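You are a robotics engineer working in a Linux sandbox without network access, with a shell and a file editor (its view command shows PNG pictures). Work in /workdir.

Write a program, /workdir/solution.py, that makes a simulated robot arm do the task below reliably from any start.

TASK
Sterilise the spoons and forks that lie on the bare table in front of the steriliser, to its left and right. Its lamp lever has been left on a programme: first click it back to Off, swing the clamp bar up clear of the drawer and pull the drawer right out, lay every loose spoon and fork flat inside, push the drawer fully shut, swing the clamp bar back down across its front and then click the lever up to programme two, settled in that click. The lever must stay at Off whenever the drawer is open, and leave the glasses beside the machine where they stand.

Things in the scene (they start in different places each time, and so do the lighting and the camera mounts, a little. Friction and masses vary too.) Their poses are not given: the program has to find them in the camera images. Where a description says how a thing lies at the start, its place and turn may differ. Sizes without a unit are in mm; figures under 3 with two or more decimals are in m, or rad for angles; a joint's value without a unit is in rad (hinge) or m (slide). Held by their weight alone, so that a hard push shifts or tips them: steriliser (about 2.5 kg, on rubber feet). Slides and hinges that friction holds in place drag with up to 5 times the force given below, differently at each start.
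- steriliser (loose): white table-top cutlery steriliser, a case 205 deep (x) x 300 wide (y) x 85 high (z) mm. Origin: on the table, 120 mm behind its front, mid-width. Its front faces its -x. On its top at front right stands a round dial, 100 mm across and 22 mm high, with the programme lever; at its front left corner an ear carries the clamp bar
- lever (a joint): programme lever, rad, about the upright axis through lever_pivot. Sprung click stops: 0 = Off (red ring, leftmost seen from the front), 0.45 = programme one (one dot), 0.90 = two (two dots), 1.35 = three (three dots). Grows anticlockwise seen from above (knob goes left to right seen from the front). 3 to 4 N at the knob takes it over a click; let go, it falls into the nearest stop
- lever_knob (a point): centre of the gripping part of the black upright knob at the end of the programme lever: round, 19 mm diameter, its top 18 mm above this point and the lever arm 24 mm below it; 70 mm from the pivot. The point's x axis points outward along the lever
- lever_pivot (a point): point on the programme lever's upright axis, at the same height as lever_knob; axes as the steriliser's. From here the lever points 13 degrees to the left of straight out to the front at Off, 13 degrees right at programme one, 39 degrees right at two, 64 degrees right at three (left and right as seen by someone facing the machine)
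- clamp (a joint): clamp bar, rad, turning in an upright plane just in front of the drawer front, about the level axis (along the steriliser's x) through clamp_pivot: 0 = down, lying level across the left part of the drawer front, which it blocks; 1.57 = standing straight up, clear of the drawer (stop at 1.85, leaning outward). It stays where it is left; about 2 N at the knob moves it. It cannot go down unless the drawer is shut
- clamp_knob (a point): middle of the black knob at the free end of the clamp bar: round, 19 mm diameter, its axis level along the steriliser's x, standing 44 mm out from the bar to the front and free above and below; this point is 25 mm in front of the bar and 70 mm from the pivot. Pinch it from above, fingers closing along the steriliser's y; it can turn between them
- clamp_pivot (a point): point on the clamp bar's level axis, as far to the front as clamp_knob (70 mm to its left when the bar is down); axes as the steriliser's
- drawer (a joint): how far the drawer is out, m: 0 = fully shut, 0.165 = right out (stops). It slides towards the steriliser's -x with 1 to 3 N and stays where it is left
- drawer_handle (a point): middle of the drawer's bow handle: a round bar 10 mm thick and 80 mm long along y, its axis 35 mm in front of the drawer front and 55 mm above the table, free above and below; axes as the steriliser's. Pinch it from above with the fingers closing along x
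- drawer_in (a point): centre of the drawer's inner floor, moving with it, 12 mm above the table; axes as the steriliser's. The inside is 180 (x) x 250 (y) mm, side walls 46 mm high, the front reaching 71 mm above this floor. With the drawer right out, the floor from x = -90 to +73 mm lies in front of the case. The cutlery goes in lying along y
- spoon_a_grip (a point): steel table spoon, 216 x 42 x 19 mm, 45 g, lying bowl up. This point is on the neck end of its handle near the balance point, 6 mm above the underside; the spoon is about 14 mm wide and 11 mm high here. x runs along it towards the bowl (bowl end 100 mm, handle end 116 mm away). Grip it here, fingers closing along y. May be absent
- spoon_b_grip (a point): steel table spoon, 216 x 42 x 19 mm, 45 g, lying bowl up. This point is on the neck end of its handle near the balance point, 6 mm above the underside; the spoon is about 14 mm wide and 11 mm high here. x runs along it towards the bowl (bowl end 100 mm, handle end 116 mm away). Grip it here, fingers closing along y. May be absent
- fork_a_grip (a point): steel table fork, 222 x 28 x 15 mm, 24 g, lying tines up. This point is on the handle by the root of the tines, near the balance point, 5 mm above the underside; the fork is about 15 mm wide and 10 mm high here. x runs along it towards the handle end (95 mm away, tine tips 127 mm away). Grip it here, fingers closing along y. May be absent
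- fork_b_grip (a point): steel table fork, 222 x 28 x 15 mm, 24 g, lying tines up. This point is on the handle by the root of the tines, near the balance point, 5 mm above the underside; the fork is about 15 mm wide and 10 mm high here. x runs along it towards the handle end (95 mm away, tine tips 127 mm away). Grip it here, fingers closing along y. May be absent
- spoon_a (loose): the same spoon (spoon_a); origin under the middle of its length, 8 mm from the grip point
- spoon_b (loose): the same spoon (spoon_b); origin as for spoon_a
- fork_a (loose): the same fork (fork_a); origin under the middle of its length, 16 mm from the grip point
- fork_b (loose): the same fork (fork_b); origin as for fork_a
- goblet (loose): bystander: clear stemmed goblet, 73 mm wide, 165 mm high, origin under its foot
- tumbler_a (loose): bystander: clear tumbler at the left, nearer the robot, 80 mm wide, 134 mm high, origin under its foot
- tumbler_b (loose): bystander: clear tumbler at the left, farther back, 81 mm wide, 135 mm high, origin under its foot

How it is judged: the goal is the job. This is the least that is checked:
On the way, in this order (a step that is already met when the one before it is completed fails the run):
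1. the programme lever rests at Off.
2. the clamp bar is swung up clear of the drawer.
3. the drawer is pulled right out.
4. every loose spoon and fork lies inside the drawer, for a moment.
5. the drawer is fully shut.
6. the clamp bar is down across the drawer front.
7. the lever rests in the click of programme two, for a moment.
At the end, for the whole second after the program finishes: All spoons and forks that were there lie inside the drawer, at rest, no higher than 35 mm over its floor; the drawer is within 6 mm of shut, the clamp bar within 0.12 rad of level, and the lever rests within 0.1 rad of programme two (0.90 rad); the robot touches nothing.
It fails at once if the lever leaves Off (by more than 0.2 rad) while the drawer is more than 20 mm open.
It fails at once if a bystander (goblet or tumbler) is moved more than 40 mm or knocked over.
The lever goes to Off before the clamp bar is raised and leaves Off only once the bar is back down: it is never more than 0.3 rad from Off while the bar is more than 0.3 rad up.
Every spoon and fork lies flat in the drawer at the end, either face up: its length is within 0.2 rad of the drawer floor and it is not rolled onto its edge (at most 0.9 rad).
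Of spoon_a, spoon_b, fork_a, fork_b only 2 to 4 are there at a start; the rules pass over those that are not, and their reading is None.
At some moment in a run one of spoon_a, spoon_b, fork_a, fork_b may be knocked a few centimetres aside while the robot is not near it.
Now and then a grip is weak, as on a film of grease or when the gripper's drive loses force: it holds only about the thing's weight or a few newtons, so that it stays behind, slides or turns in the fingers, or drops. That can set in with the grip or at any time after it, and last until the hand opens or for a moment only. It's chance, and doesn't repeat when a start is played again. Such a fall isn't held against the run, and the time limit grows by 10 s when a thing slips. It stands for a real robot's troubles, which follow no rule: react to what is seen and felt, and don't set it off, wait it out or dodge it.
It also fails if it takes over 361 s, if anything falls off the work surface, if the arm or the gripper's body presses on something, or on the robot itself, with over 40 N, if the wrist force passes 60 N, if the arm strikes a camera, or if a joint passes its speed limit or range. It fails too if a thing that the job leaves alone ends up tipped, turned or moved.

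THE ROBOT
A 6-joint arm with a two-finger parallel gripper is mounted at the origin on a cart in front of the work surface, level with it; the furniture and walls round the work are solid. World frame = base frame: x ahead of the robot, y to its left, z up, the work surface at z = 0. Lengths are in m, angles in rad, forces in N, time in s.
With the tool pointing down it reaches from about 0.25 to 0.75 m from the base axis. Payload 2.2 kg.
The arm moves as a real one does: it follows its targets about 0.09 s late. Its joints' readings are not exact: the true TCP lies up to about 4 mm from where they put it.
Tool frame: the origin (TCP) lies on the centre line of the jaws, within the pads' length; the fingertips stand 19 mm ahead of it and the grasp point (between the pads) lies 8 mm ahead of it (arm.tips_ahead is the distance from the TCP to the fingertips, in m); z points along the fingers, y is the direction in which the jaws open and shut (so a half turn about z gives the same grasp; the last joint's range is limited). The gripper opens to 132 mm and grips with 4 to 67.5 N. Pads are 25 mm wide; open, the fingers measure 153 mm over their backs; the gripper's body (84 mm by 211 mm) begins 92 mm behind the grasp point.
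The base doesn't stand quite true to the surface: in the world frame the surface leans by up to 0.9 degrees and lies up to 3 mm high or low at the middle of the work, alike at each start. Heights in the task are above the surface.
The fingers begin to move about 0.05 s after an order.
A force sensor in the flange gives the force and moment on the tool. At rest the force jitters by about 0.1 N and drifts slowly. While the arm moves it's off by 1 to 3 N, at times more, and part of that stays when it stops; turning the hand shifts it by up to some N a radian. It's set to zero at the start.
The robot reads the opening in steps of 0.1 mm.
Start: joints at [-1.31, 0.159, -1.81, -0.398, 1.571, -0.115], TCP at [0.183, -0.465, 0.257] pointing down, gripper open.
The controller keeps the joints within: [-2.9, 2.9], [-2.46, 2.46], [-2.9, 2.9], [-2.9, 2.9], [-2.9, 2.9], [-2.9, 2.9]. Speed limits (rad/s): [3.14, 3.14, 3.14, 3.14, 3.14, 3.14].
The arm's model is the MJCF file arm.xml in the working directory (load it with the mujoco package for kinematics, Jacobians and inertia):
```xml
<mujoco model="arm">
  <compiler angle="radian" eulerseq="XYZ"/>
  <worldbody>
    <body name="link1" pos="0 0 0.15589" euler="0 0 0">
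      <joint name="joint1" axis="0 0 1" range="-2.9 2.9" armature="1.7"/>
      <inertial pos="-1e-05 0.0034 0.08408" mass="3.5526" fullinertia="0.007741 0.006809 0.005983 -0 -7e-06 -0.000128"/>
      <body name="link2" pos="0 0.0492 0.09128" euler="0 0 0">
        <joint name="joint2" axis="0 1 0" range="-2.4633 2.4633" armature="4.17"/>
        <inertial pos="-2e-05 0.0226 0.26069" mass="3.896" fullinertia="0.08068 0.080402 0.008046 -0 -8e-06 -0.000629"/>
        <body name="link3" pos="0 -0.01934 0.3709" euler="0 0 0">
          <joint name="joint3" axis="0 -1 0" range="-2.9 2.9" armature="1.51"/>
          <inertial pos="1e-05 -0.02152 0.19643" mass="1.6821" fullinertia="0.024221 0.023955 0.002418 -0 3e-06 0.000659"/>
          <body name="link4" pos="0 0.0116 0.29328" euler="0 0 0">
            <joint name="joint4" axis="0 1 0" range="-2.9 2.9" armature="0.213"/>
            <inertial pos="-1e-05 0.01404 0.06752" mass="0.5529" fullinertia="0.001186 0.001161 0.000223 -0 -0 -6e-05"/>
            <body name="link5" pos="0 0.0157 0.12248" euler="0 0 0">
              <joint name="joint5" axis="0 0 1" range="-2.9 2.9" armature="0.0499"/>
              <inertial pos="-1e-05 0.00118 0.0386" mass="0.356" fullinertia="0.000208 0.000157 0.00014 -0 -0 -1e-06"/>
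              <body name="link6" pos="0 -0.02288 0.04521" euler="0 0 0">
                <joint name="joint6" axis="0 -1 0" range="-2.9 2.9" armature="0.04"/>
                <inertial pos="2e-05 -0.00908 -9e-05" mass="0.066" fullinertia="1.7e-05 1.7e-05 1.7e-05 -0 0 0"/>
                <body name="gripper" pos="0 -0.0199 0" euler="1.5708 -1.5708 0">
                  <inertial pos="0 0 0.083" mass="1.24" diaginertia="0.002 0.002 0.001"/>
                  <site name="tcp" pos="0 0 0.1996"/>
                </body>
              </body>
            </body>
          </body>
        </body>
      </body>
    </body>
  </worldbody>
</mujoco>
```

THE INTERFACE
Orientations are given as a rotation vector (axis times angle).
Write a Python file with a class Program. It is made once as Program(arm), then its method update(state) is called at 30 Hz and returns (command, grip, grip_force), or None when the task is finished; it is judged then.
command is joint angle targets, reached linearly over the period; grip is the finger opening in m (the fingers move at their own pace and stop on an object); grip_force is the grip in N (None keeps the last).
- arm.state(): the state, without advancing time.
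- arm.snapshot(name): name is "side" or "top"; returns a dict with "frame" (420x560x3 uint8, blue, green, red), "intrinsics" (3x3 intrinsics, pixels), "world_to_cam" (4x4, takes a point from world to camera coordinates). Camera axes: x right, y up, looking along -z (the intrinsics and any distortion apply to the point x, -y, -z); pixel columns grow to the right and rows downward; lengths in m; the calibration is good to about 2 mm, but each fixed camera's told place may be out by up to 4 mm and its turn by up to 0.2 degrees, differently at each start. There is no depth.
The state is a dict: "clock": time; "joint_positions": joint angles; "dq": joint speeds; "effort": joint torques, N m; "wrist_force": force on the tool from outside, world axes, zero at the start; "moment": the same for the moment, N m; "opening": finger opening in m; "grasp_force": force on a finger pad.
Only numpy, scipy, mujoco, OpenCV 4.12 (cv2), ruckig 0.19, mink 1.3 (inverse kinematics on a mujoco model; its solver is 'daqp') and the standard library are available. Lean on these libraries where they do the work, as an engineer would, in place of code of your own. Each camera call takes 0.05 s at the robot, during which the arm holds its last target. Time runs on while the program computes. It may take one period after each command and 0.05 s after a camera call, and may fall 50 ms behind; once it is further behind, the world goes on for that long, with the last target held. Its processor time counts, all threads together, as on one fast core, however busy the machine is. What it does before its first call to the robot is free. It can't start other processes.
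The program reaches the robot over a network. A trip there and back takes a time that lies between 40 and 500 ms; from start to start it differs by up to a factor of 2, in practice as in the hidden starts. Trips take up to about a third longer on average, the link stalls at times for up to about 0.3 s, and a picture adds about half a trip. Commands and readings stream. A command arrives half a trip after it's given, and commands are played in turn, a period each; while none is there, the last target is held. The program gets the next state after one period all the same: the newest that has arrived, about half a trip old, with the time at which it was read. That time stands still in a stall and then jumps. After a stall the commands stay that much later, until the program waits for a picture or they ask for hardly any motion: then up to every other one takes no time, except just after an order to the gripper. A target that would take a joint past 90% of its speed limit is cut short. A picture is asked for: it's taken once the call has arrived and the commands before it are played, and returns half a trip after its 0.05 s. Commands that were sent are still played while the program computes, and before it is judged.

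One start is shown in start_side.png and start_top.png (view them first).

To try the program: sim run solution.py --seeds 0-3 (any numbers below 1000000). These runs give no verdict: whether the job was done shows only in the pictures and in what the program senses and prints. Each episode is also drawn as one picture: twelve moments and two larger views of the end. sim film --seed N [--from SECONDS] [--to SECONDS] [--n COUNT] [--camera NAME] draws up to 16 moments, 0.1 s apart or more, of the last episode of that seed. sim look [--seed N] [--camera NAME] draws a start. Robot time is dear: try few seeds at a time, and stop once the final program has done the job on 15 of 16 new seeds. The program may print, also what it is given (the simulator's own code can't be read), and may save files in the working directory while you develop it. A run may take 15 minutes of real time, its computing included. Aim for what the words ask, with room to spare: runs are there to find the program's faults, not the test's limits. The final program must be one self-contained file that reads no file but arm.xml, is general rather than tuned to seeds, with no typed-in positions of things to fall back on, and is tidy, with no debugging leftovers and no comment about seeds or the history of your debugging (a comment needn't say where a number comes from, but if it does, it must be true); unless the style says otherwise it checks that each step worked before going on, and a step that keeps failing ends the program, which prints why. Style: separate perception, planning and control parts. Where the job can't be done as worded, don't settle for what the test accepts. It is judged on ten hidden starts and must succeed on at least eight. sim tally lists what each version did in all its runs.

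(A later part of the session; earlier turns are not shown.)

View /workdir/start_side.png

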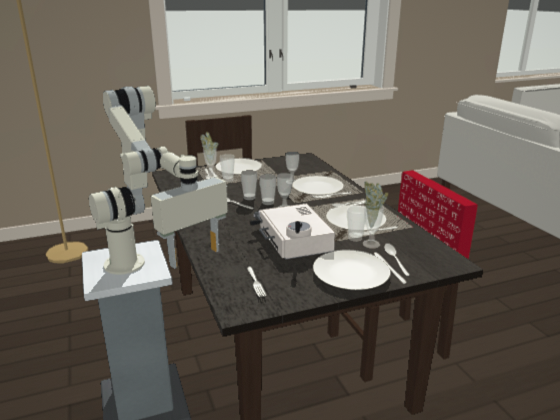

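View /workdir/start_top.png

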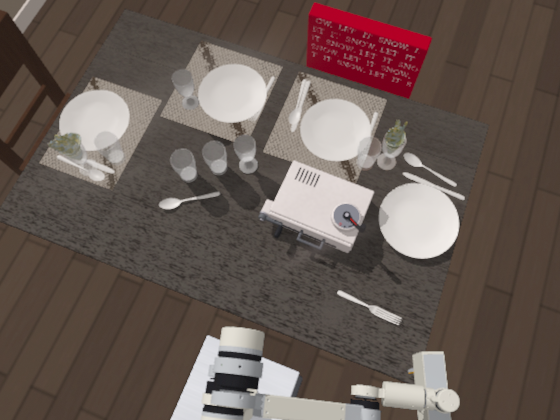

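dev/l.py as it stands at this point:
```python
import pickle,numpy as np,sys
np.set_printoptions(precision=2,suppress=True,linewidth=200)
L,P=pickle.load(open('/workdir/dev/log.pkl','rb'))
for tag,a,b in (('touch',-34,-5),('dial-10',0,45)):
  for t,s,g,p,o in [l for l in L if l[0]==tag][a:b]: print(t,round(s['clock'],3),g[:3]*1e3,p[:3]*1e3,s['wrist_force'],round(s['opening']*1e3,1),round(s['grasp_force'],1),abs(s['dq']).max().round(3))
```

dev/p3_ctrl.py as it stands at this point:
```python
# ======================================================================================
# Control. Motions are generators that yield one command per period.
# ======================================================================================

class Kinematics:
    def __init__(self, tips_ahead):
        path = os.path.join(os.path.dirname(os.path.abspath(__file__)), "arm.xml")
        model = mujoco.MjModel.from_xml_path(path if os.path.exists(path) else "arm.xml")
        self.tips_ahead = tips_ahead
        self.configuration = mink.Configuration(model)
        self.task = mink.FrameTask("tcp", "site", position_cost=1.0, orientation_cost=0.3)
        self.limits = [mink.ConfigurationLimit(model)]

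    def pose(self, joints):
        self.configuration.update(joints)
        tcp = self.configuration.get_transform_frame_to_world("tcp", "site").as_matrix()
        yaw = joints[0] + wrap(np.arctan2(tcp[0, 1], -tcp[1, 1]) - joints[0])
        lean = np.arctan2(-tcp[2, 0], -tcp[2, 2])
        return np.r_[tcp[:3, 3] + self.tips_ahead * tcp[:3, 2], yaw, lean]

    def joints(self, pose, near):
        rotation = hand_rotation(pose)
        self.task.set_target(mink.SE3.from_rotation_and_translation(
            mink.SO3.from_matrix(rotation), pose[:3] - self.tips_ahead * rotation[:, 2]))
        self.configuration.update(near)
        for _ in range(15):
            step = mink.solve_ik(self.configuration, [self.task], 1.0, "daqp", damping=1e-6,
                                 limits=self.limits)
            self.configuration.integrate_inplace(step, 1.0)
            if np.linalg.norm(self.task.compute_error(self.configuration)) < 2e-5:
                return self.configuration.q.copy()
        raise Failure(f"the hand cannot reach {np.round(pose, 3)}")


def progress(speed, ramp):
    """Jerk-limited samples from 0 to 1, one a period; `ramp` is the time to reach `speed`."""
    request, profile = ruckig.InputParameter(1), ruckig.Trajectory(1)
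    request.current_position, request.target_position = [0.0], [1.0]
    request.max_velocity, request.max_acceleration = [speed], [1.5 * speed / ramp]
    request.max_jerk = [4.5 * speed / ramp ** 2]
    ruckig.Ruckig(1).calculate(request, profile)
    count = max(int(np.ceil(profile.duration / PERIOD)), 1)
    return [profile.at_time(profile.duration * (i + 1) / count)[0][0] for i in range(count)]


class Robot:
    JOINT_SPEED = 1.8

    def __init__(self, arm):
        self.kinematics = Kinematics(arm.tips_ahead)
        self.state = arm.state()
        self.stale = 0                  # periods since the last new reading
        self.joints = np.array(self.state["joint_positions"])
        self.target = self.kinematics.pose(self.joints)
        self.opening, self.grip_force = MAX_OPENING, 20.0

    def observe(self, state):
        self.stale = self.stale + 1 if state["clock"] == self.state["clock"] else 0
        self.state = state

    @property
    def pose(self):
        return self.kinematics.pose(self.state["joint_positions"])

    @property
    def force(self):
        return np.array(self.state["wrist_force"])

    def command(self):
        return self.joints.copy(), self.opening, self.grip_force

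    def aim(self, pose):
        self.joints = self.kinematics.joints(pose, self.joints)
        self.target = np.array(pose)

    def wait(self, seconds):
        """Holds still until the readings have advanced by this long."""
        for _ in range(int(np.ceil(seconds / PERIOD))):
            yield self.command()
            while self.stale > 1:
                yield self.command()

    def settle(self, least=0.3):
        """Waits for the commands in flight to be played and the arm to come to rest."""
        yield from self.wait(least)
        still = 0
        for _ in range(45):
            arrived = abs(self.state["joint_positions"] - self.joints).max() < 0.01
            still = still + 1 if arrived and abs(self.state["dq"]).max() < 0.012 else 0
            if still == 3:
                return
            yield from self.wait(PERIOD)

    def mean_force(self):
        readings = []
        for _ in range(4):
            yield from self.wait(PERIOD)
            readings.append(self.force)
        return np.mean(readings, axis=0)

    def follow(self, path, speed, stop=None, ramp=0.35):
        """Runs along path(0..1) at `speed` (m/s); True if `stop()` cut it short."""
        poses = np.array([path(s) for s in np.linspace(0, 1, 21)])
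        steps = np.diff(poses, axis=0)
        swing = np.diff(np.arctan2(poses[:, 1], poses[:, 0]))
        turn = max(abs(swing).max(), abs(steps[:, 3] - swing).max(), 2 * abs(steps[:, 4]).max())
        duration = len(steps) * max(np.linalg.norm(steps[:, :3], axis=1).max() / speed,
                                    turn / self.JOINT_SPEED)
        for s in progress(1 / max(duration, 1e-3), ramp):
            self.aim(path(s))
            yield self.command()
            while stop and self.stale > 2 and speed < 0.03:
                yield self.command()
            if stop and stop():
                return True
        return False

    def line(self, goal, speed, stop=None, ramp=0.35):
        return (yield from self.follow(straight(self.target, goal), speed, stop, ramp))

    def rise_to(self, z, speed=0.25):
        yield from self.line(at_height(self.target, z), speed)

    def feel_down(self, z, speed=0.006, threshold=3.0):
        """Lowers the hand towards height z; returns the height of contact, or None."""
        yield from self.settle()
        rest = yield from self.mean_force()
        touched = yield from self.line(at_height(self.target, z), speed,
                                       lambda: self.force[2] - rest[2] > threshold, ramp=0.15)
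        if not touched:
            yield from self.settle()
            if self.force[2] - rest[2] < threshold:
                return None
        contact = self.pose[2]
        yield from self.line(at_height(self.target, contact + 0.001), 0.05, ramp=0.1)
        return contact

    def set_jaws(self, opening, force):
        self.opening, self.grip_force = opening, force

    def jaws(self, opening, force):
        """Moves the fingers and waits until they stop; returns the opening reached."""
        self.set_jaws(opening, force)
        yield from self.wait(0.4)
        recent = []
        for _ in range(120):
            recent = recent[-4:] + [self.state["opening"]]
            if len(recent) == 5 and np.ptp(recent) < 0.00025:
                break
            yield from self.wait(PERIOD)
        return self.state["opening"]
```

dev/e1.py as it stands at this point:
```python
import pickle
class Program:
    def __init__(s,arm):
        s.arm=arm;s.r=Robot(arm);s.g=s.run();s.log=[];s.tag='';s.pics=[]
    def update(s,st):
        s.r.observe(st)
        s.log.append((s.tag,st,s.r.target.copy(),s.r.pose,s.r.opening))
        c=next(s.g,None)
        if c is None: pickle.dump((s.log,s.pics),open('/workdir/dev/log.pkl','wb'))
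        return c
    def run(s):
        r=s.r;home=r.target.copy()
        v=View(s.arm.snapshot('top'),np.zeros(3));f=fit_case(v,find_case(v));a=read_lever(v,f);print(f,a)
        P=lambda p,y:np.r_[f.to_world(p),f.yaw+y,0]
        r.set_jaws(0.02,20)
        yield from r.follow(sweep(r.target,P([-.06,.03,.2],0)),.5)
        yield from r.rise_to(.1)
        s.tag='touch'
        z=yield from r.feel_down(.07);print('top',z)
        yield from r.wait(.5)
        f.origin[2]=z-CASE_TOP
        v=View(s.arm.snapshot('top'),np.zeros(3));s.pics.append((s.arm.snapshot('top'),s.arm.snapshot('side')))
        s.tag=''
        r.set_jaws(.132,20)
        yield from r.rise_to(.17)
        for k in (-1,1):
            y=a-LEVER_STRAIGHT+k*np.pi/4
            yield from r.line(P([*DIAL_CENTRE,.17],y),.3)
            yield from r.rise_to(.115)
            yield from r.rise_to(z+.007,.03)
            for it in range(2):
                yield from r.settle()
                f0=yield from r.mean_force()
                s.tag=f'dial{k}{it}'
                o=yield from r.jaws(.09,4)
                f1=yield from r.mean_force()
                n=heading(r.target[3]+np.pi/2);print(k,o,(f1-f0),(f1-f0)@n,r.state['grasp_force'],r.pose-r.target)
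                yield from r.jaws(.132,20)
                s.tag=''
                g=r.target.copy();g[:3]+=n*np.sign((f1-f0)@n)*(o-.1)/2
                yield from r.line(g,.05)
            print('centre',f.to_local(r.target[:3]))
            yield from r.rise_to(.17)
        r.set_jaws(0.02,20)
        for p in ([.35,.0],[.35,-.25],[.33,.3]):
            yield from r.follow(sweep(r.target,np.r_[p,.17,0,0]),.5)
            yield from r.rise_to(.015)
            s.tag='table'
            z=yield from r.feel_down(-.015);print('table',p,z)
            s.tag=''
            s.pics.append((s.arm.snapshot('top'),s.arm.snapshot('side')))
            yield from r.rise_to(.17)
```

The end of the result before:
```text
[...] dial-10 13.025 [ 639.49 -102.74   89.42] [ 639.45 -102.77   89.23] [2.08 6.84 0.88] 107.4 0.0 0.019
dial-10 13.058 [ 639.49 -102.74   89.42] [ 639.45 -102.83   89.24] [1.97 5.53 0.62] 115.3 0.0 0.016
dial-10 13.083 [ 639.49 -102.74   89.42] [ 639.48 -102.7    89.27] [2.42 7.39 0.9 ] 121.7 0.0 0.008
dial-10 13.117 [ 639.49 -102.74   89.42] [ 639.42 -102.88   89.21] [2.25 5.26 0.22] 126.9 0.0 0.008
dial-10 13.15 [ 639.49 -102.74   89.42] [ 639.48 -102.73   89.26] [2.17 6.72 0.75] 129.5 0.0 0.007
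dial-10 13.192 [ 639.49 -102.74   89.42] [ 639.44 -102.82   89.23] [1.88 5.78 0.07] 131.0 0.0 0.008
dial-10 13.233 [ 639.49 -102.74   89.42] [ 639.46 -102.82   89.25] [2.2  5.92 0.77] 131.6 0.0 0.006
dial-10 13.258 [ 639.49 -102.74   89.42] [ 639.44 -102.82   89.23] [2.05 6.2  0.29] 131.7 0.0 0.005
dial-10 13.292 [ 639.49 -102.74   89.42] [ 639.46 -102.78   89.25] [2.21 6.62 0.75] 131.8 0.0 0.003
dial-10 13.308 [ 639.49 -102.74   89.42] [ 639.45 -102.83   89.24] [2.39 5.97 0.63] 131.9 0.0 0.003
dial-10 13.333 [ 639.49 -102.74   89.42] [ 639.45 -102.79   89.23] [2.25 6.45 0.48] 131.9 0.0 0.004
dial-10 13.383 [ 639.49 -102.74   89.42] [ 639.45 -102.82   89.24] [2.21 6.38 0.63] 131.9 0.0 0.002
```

```bash
cd /workdir; python - <<'E'
import pickle,numpy as np,sys,cv2
np.set_printoptions(precision=2,suppress=True,linewidth=200)
L,P=pickle.load(open('/workdir/dev/log.pkl','rb'))
for i,(t,s,g,p,o) in enumerate(L):
    if s['wrist_force'][2]>6 and i%2: print(t,round(s['clock'],3),g[:3]*1e3,p[:3]*1e3,s['wrist_force'],round(s['opening']*1e3,1),round(s['grasp_force'],1))
cv2.imwrite('dev/m0.png',np.vstack([np.hstack([cv2.resize(P[i][k]['frame'][(130,90)[k]:(410,370)[k],(140,80)[k]:(440,380)[k]],None,fx=2.2,fy=2.2,interpolation=cv2.INTER_CUBIC) for i in (0,1,3)]) for k in (0,1)]))
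E
```

View /workdir/dev/m0.png

View /workdir/pics/film_17_1.png

```text
touch 6.767 [612.36  20.2   80.83] [612.42  20.52  82.39] [-2.13  7.59  6.28] 20.0 2.8
touch 6.833 [612.36  20.2   82.6 ] [612.44  20.52  82.36] [-4.52  7.83  8.76] 20.0 4.2
touch 6.892 [612.36  20.2   83.42] [612.47  20.52  82.33] [-7.06  7.84 12.06] 20.0 5.8
touch 6.967 [612.36  20.2   83.42] [612.49  20.52  82.3 ] [-9.33  8.17 15.83] 20.0 7.5
touch 7.025 [612.36  20.2   83.42] [612.49  20.52  82.29] [-9.83  8.37 15.83] 20.0 7.6
touch 7.092 [612.36  20.2   83.42] [612.49  20.52  82.29] [-9.39  8.18 15.74] 20.0 7.6
touch 7.158 [612.36  20.2   83.42] [612.49  20.52  82.29] [-9.36  8.15 15.22] 20.0 7.6
touch 7.233 [612.36  20.2   83.42] [612.49  20.52  82.29] [-9.39  8.09 15.78] 20.0 7.6
touch 7.283 [612.36  20.2   83.42] [612.49  20.52  82.29] [-9.17  8.29 15.73] 20.0 7.6
touch 7.375 [612.36  20.2   83.42] [612.49  20.52  82.29] [-9.54  8.49 15.61] 20.0 7.6
 8.283 [612.36  20.2   83.48] [612.49  20.52  82.29] [-9.49  8.33 15.64] 20.0 7.6
 8.333 [612.36  20.2   84.94] [612.49  20.52  82.29] [-9.35  8.17 15.79] 20.0 7.6
 8.417 [612.36  20.2   90.24] [612.49  20.52  82.29] [-9.47  8.12 15.95] 20.0 7.6
 8.483 [612.36  20.2  100.25] [612.61  20.77  82.33] [-2.18 12.24 11.33] 21.1 5.4
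 8.55 [612.36  20.2  114.53] [612.75  21.62  82.42] [ 1.31 14.54 10.76] 33.3 5.1
table 30.55 [350.     0.    -1.58] [350.04  -0.02  -0.03] [-3.23  8.75 13.21] 20.0 6.4
table 30.633 [350.     0.     0.19] [350.06  -0.02  -0.07] [-6.4   8.77 21.75] 20.0 10.8
table 30.675 [350.     0.     1.02] [350.07  -0.02  -0.09] [-9.22  9.56 27.08] 20.0 13.5
table 37.692 [ 350.   -250.     -0.98] [ 350.   -250.06    0.57] [-2.98 11.57 14.38] 20.0 7.3
table 37.75 [ 350.   -250.      0.78] [ 350.01 -250.07    0.56] [-4.94 13.04 18.72] 20.0 9.4
table 37.8 [ 350.   -250.      1.61] [ 350.02 -250.08    0.53] [-7.58 15.93 25.76] 20.0 12.8
 38.5 [ 350.   -250.      2.05] [ 350.   -250.06    0.56] [-2.4  10.71 19.36] 20.0 9.7
 38.575 [ 350.   -250.      5.13] [ 350.   -250.06    0.56] [-1.99 11.09 19.65] 20.0 9.7
 38.625 [ 350.   -250.     12.68] [ 350.   -250.06    0.56] [-2.39 10.9  19.23] 20.0 9.6
 38.708 [ 350.   -250.     24.86] [ 349.99 -250.06    0.56] [-1.51 10.35 18.55] 20.0 9.5
table 45.975 [330.   300.    -1.91] [330.04 300.05  -1.23] [-4.18  2.35 15.05] 20.0 7.1
table 46.033 [330.   300.    -0.25] [330.06 300.07  -1.26] [-6.5   0.92 19.81] 20.0 9.7
 46.708 [330.   300.    -0.09] [330.08 300.09  -1.3 ] [-9.94 -1.22 29.92] 20.1 14.8
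 46.767 [330.   300.     1.38] [330.08 300.09  -1.31] [-9.96 -0.94 30.  ] 20.1 14.8
 46.842 [330.  300.    6.7] [330.08 300.09  -1.3 ] [-9.79 -1.02 29.87] 20.1 14.8
 46.908 [330.   300.    16.75] [330.08 300.09  -1.3 ] [-9.57 -0.73 28.08] 20.1 13.9
```

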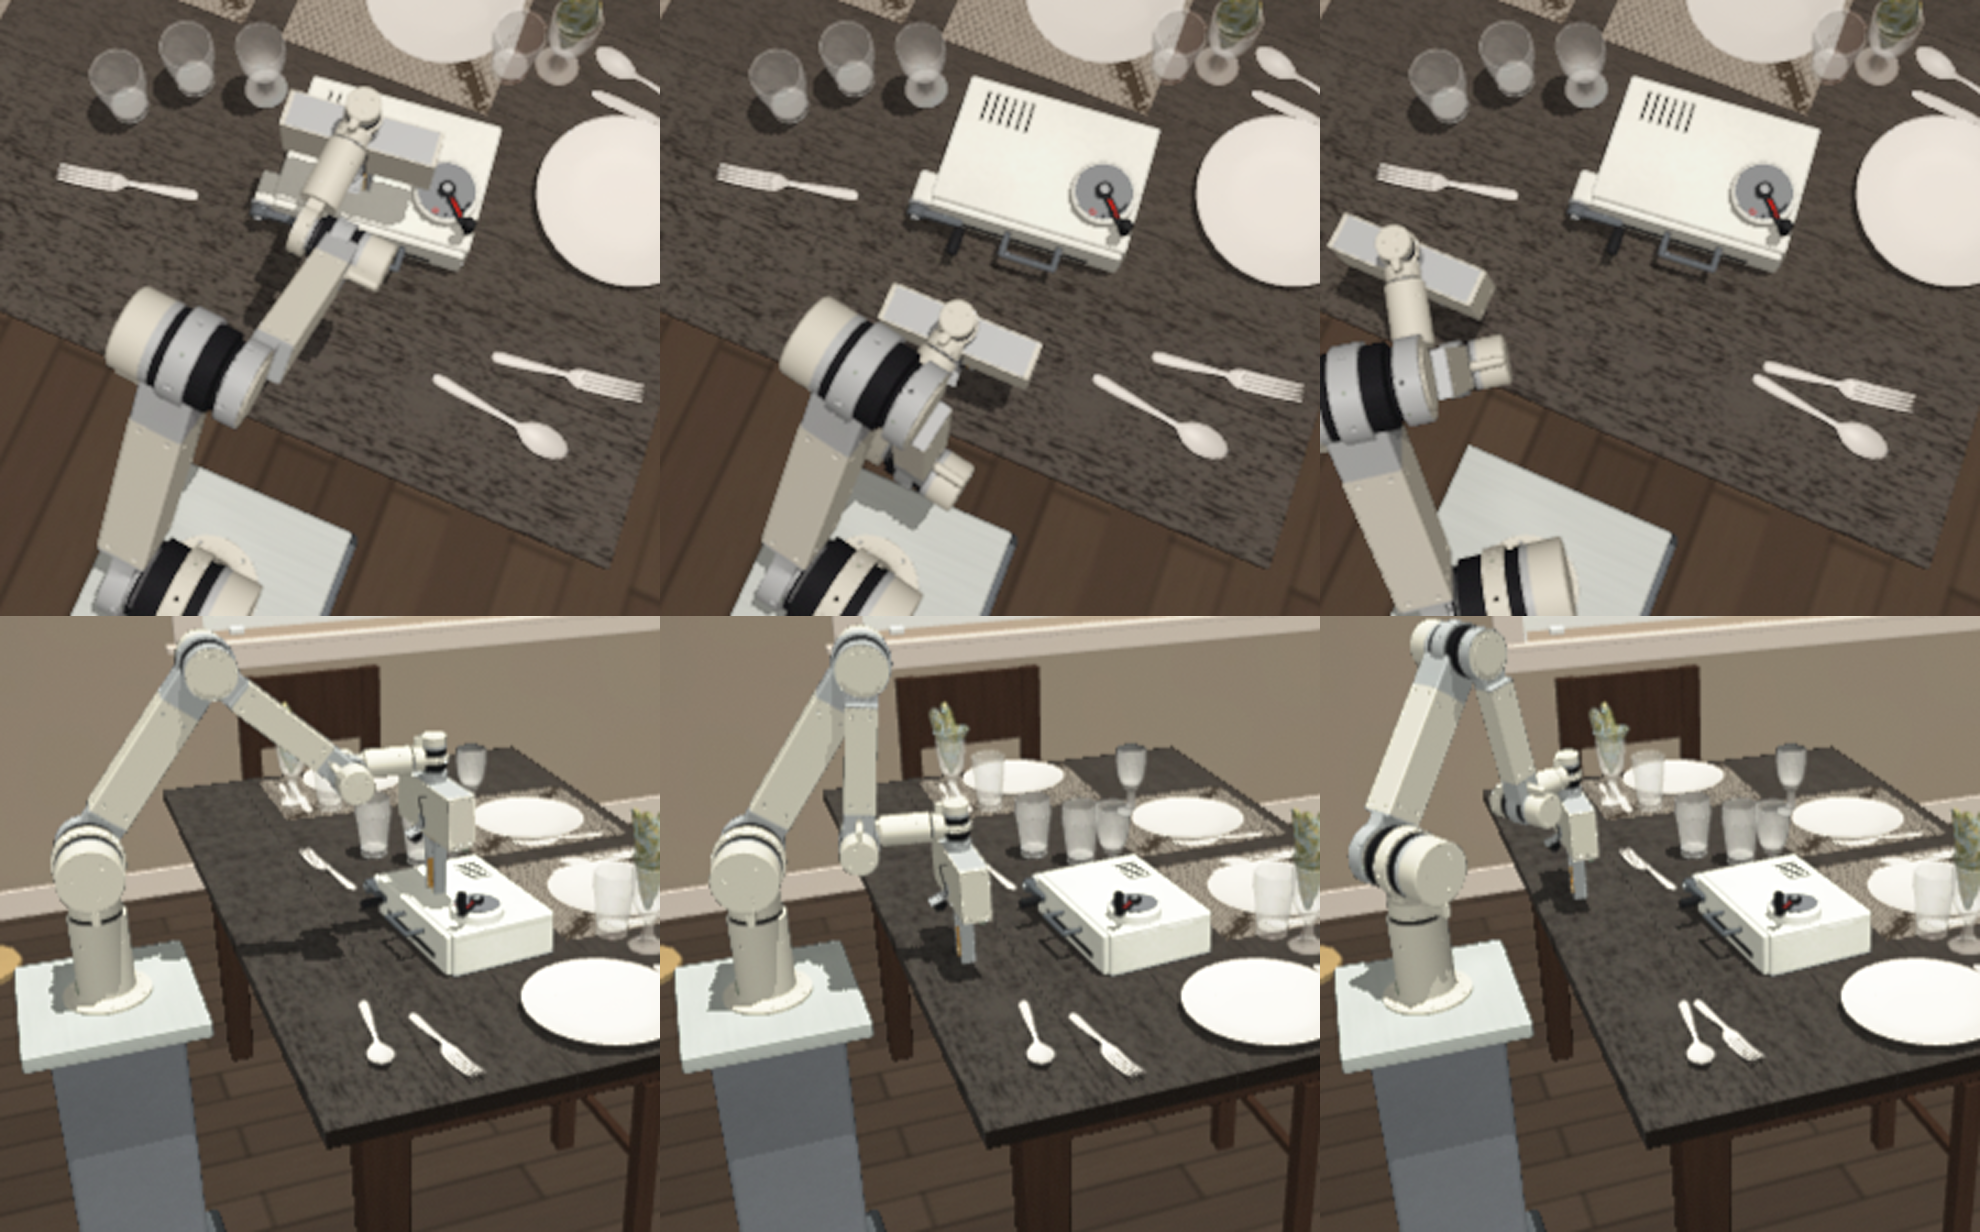

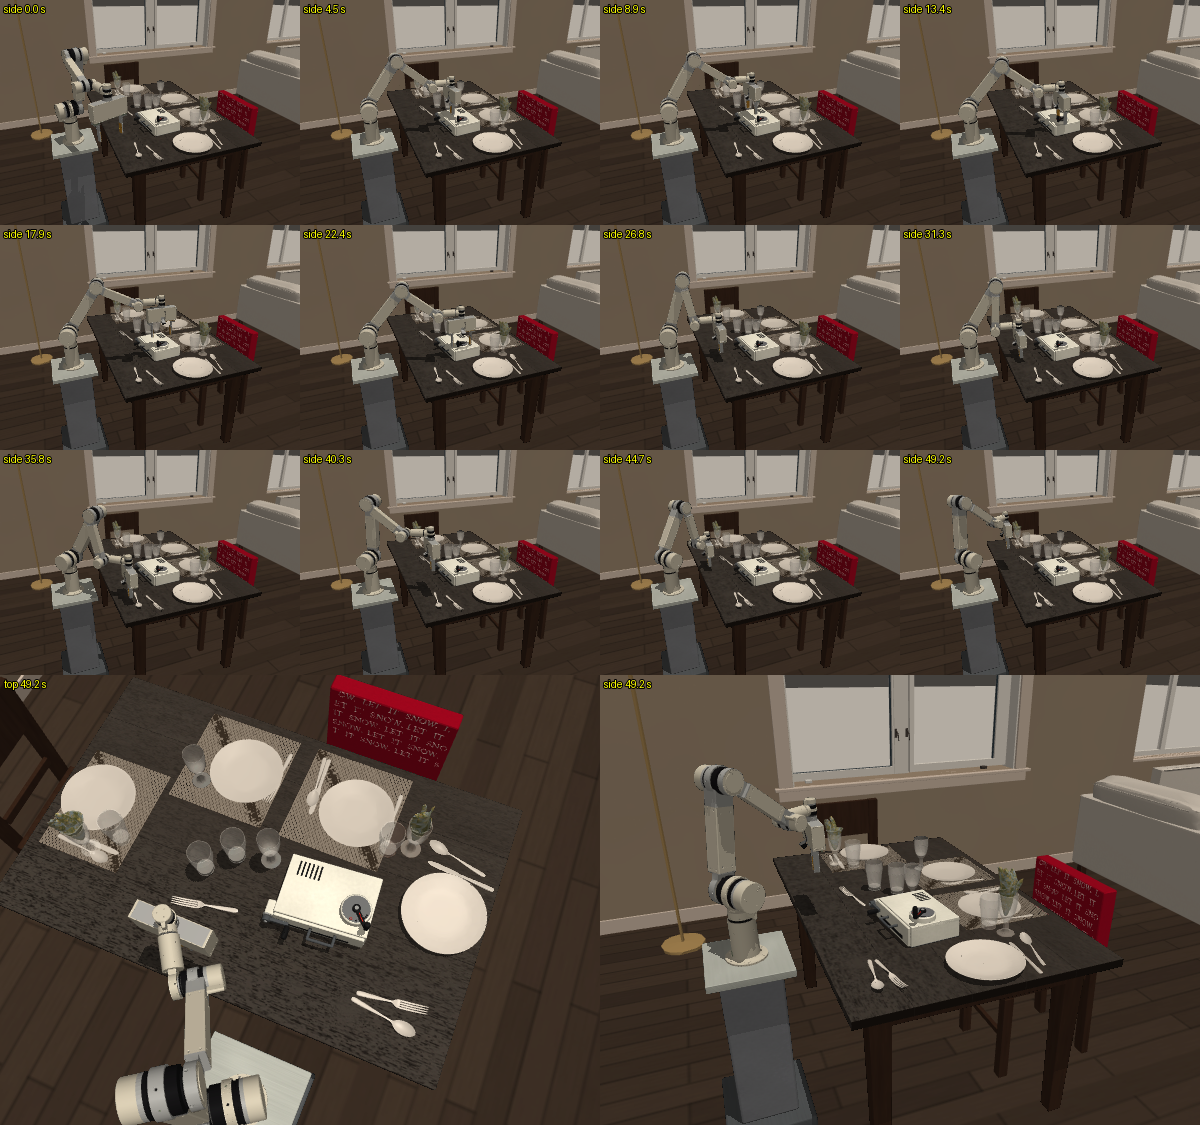

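```bash
cd /workdir/dev; python - <<'E'
s=open('p3_ctrl.py').read()
a=s.index('    def feel_down');b=s.index('    def set_jaws')
s=s[:a]+'''    def feel_down(self, z, lead=0.001, threshold=2.5):
        """Creeps down towards height z; returns the height of contact, or None.

        The target stays within `lead` of the measured hand, so a stalled link cannot
        pile up force. After a contact the hand is lifted clear again.
        """
        yield from self.settle(0.25)
        rest = yield from self.mean_force()
        sag, at_bottom = self.pose[2] - self.target[2], 0
        while self.force[2] - rest[2] < threshold:
            room = self.target[2] - (self.pose[2] - sag - lead)
            step = np.clip(room, 0.00002, lead / 5)
            self.aim(at_height(self.target, max(self.target[2] - step, z)))
            yield from self.wait(PERIOD)
            at_bottom += self.target[2] <= z
            if at_bottom > 12:
                return None
        contact = self.pose[2]
        yield from self.line(at_height(self.target, contact + 0.004), 0.05, ramp=0.08)
        return contact

'''+s[b:]
open('p3_ctrl.py','w').write(s)
s=open('e1.py').read()
a=s.index('    def run(s)')
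s=s[:a]+'''    def pic(s): s.pics.append((s.arm.snapshot('top'),s.arm.snapshot('side')))
    def look(s):
        r=s.r;s.tag=''
        yield from r.rise_to(.19)
        yield from r.follow(sweep(r.target,s.home),.5)
        yield from r.settle()
        s.pic();v=View(s.pics[-1][0],np.zeros(3));f=fit_case(v,s.f0);print('look',s.f0.to_local(f.origin)*1e3,f.yaw-s.f0.yaw,read_lever(v,f))
    def run(s):
        np.set_printoptions(precision=2,suppress=True)
        r=s.r;s.home=r.target.copy();s.pic()
        v=View(s.arm.snapshot('top'),np.zeros(3));f=fit_case(v,find_case(v));a=read_lever(v,f);print(f,a);s.f0=Frame(f.origin.copy(),f.yaw)
        P=lambda p,y:np.r_[f.to_world(p),f.yaw+y,0]
        r.set_jaws(0.02,20)
        yield from r.follow(sweep(r.target,P([-.06,.03,.2],0)),.5)
        yield from r.rise_to(.093)
        s.tag='touch'
        z=yield from r.feel_down(.07);print('top',z)
        f.origin[2]=z-CASE_TOP
        s.tag=''
        yield from r.rise_to(.17)
        r.set_jaws(.132,20)
        for k in (-1,1):
            y=a-LEVER_STRAIGHT+k*np.pi/4
            yield from r.line(P([*DIAL_CENTRE,.17],y),.3)
            yield from r.rise_to(z+.007,.1)
            g0=r.target.copy();n=heading(r.target[3]+np.pi/2)
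            for off in (0,.003,.007,-.003,-.007):
                g=g0.copy();g[:3]+=n*off
                yield from r.line(g,.05)
                yield from r.settle()
                f0=yield from r.mean_force();p0=r.pose
                s.tag=f'dial{k}{off}'
                r.set_jaws(.132,4)
                for o in np.arange(.132,.094,-.0012):
                    r.set_jaws(o,4);yield r.command()
                o=yield from r.jaws(.09,4)
                f1=yield from r.mean_force()
                m=(r.pose-g0)[:3]@n;e=m+np.sign((f1-f0)@n)*(o-.0984)/2
                print(k,off,'open',o,'F',round((f1-f0)@n,1),r.state['grasp_force'],'before',round((p0-g0)[:3]@n*1e3,2),'after',round(m*1e3,2),'est',round(e*1e3,2))
                yield from r.jaws(.132,20)
                if off==0: e0=e
                s.tag=''
            f.origin+=n*e0
            yield from r.rise_to(.17)
        yield from s.look()
        r.set_jaws(.04,30)
        L=lambda t,z=0:P(lever_knob(t)+[0,0,z-.011],t-LEVER_STRAIGHT)
        yield from r.follow(sweep(r.target,L(a,.06)),.5)
        yield from r.line(L(a),.1)
        yield from r.jaws(.022,30)
        s.tag='lever'
        yield from r.follow(lambda u:L(a*(1-u)),.05)
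        yield from r.settle()
        yield from r.jaws(.04,30)
        yield from s.look()
        C=lambda t,z=0:P(clamp_knob(t)+[0,0,z-.016],0)
        yield from r.follow(sweep(r.target,C(0,.14)),.5)
        yield from r.line(C(0),.12)
        s.tag='clamp'
        print('clamp',(yield from r.jaws(0,25)))
        yield from r.follow(lambda u:C(1.57*u),.05)
        yield from r.settle();s.pic()
        yield from r.jaws(.04,30)
        yield from s.look()
        r.set_jaws(.028,30)
        H=lambda d,z=0:P(HANDLE+[-d,.013,z-.011],-np.pi/2)
        yield from r.follow(sweep(r.target,H(0,.14)),.5)
        yield from r.line(H(0),.12)
        s.tag='drawer'
        print('handle',(yield from r.jaws(0,20)))
        yield from r.line(H(.16),.1)
        yield from r.line(H(.167),.005)
        yield from r.settle();s.pic()
        yield from r.jaws(.028,30)
        yield from s.look()
'''
open('e1.py','w').write(s)
E
cat p0_head.py p1_perc.py p2_plan.py p3_ctrl.py e1.py > ../exp.py; cd ..; sim run exp.py --seeds 14
cat > dev/l.py <<'E'
import pickle,numpy as np,sys,cv2
np.set_printoptions(precision=1,suppress=True,linewidth=200)
L,P=pickle.load(open('/workdir/dev/log.pkl','rb'))
for tag,a,b,c in (('touch',-20,None,2),('lever',0,None,5),('clamp',0,None,5),('drawer',0,None,6)):
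  for t,s,g,p,o in [l for l in L if l[0]==tag][a:b:c]: print(t,round(s['clock'],2),g[:3]*1e3,p[:3]*1e3,s['wrist_force'],round(s['opening']*1e3,1),round(s['grasp_force'],1))
cv2.imwrite('dev/m0.png',np.vstack([np.hstack([cv2.resize(P[i][k]['frame'][(130,130)[k]:(330,330)[k],(190,160)[k]:(390,360)[k]],None,fx=2.5,fy=2.5,interpolation=cv2.INTER_CUBIC) for i in (3,4,5,6)]) for k in (0,1)]))
E
python dev/l.py; cp dev/log.pkl dev/log14.pkl
```

View /workdir/dev/m0.png

```text
seed 14: stopped at 69.46 s: the program stopped with an error, or used up its computing time (69.46 s)
  peaks (forces smoothed over 0.04 s; joint_speed as a share of its limit): {'wrist_N': 21.92, 'joint_speed': 0.56}
  printed:
    Traceback (most recent call last):
      File "/workdir/exp.py", line 368, in update
        c=next(s.g,None)
      File "/workdir/exp.py", line 434, in run
        yield from s.look()
      File "/workdir/exp.py", line 377, in look
        s.pic();v=View(s.pics[-1][0],np.zeros(3));f=fit_case(v,s.f0);print('look',s.f0.to_local(f.origin)*1e3,f.yaw-s.f0.yaw,read_lever(v,f))
                                                                                                                             ~~~~~~~~~~^^^^^
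      File "/workdir/exp.py", line 178, in read_lever
        raise Failure("the lever is not in sight")
    program.Failure: the lever is not in sight
    Frame(origin=array([ 0.71, -0.02,  0.  ]), yaw=np.float64(-0.032041261981435594)) 1.368674564497402
    top 0.0822628639390923
    -1 0 open 0.099082 F -5.9 3.878596153044782 before -0.01 after -2.19 est -2.54
    -1 0.003 open 0.108177 F -7.7 3.8455680558399763 before 2.93 after 2.46 est -2.43
    -1 0.007 open 0.102613 F -7.6 3.8730495228082873 before 7.25 after 6.06 est 3.96
    -1 -0.003 open 0.112885 F 7.6 4.105660512868781 before -2.9 after -1.37 est 5.87
    -1 -0.007 open 0.111815 F 7.8 4.040345159301069 before -7.14 after -6.66 est 0.05
    1 0 open 0.099082 F -5.5 3.9057105896790745 before 0.07 after -0.35 est -0.7
    1 0.003 open 0.098975 F -4.9 3.8778095153065806 before 2.23 after 2.6 est 2.31
    1 0.007 open 0.098975 F -5.5 3.872247222425358 before 7.19 after 6.57 est 6.29
    1 -0.003 open 0.115346 F 7.6 4.215325163531816 before -2.96 after -1.9 est 6.57
    1 -0.007 open 0.110317 F 7.4 4.185920826421352 before -7.31 after -6.29 est -0.33
    look [4.06 0.07 0.  ] 0.013413634923116813 1.3457624396542325
    look [4.07 0.08 0.  ] 0.013386193012536494 -0.04285410977300712
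    clamp 0.018404
seed 14 drawn, picture: /workdir/pics/film_18_14.png
1 run
touch 6.77 [612.4  20.2  80.8] [612.4  20.5  82.4] [-2.1  7.6  6.3] 20.0 2.8
touch 6.83 [612.4  20.2  82.6] [612.4  20.5  82.4] [-4.5  7.8  8.8] 20.0 4.2
touch 6.89 [612.4  20.2  83.4] [612.5  20.5  82.3] [-7.1  7.8 12.1] 20.0 5.8
touch 6.97 [612.4  20.2  83.4] [612.5  20.5  82.3] [-9.3  8.2 15.8] 20.0 7.5
touch 7.03 [612.4  20.2  83.4] [612.5  20.5  82.3] [-9.8  8.4 15.8] 20.0 7.6
touch 7.09 [612.4  20.2  83.4] [612.5  20.5  82.3] [-9.4  8.2 15.7] 20.0 7.6
touch 7.16 [612.4  20.2  83.4] [612.5  20.5  82.3] [-9.4  8.1 15.2] 20.0 7.6
touch 7.23 [612.4  20.2  83.4] [612.5  20.5  82.3] [-9.4  8.1 15.8] 20.0 7.6
touch 7.28 [612.4  20.2  83.4] [612.5  20.5  82.3] [-9.2  8.3 15.7] 20.0 7.6
touch 7.38 [612.4  20.2  83.4] [612.5  20.5  82.3] [-9.5  8.5 15.6] 20.0 7.6
Traceback (most recent call last):
  File "/workdir/dev/l.py", line 6, in <module>
    cv2.imwrite('dev/m0.png',np.vstack([np.hstack([cv2.resize(P[i][k]['frame'][(130,130)[k]:(330,330)[k],(190,160)[k]:(390,360)[k]],None,fx=2.5,fy=2.5,interpolation=cv2.INTER_CUBIC) for i in (3,4,5,6)]) for k in (0,1)]))
                                                              ~^^^
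IndexError: list index out of range
```

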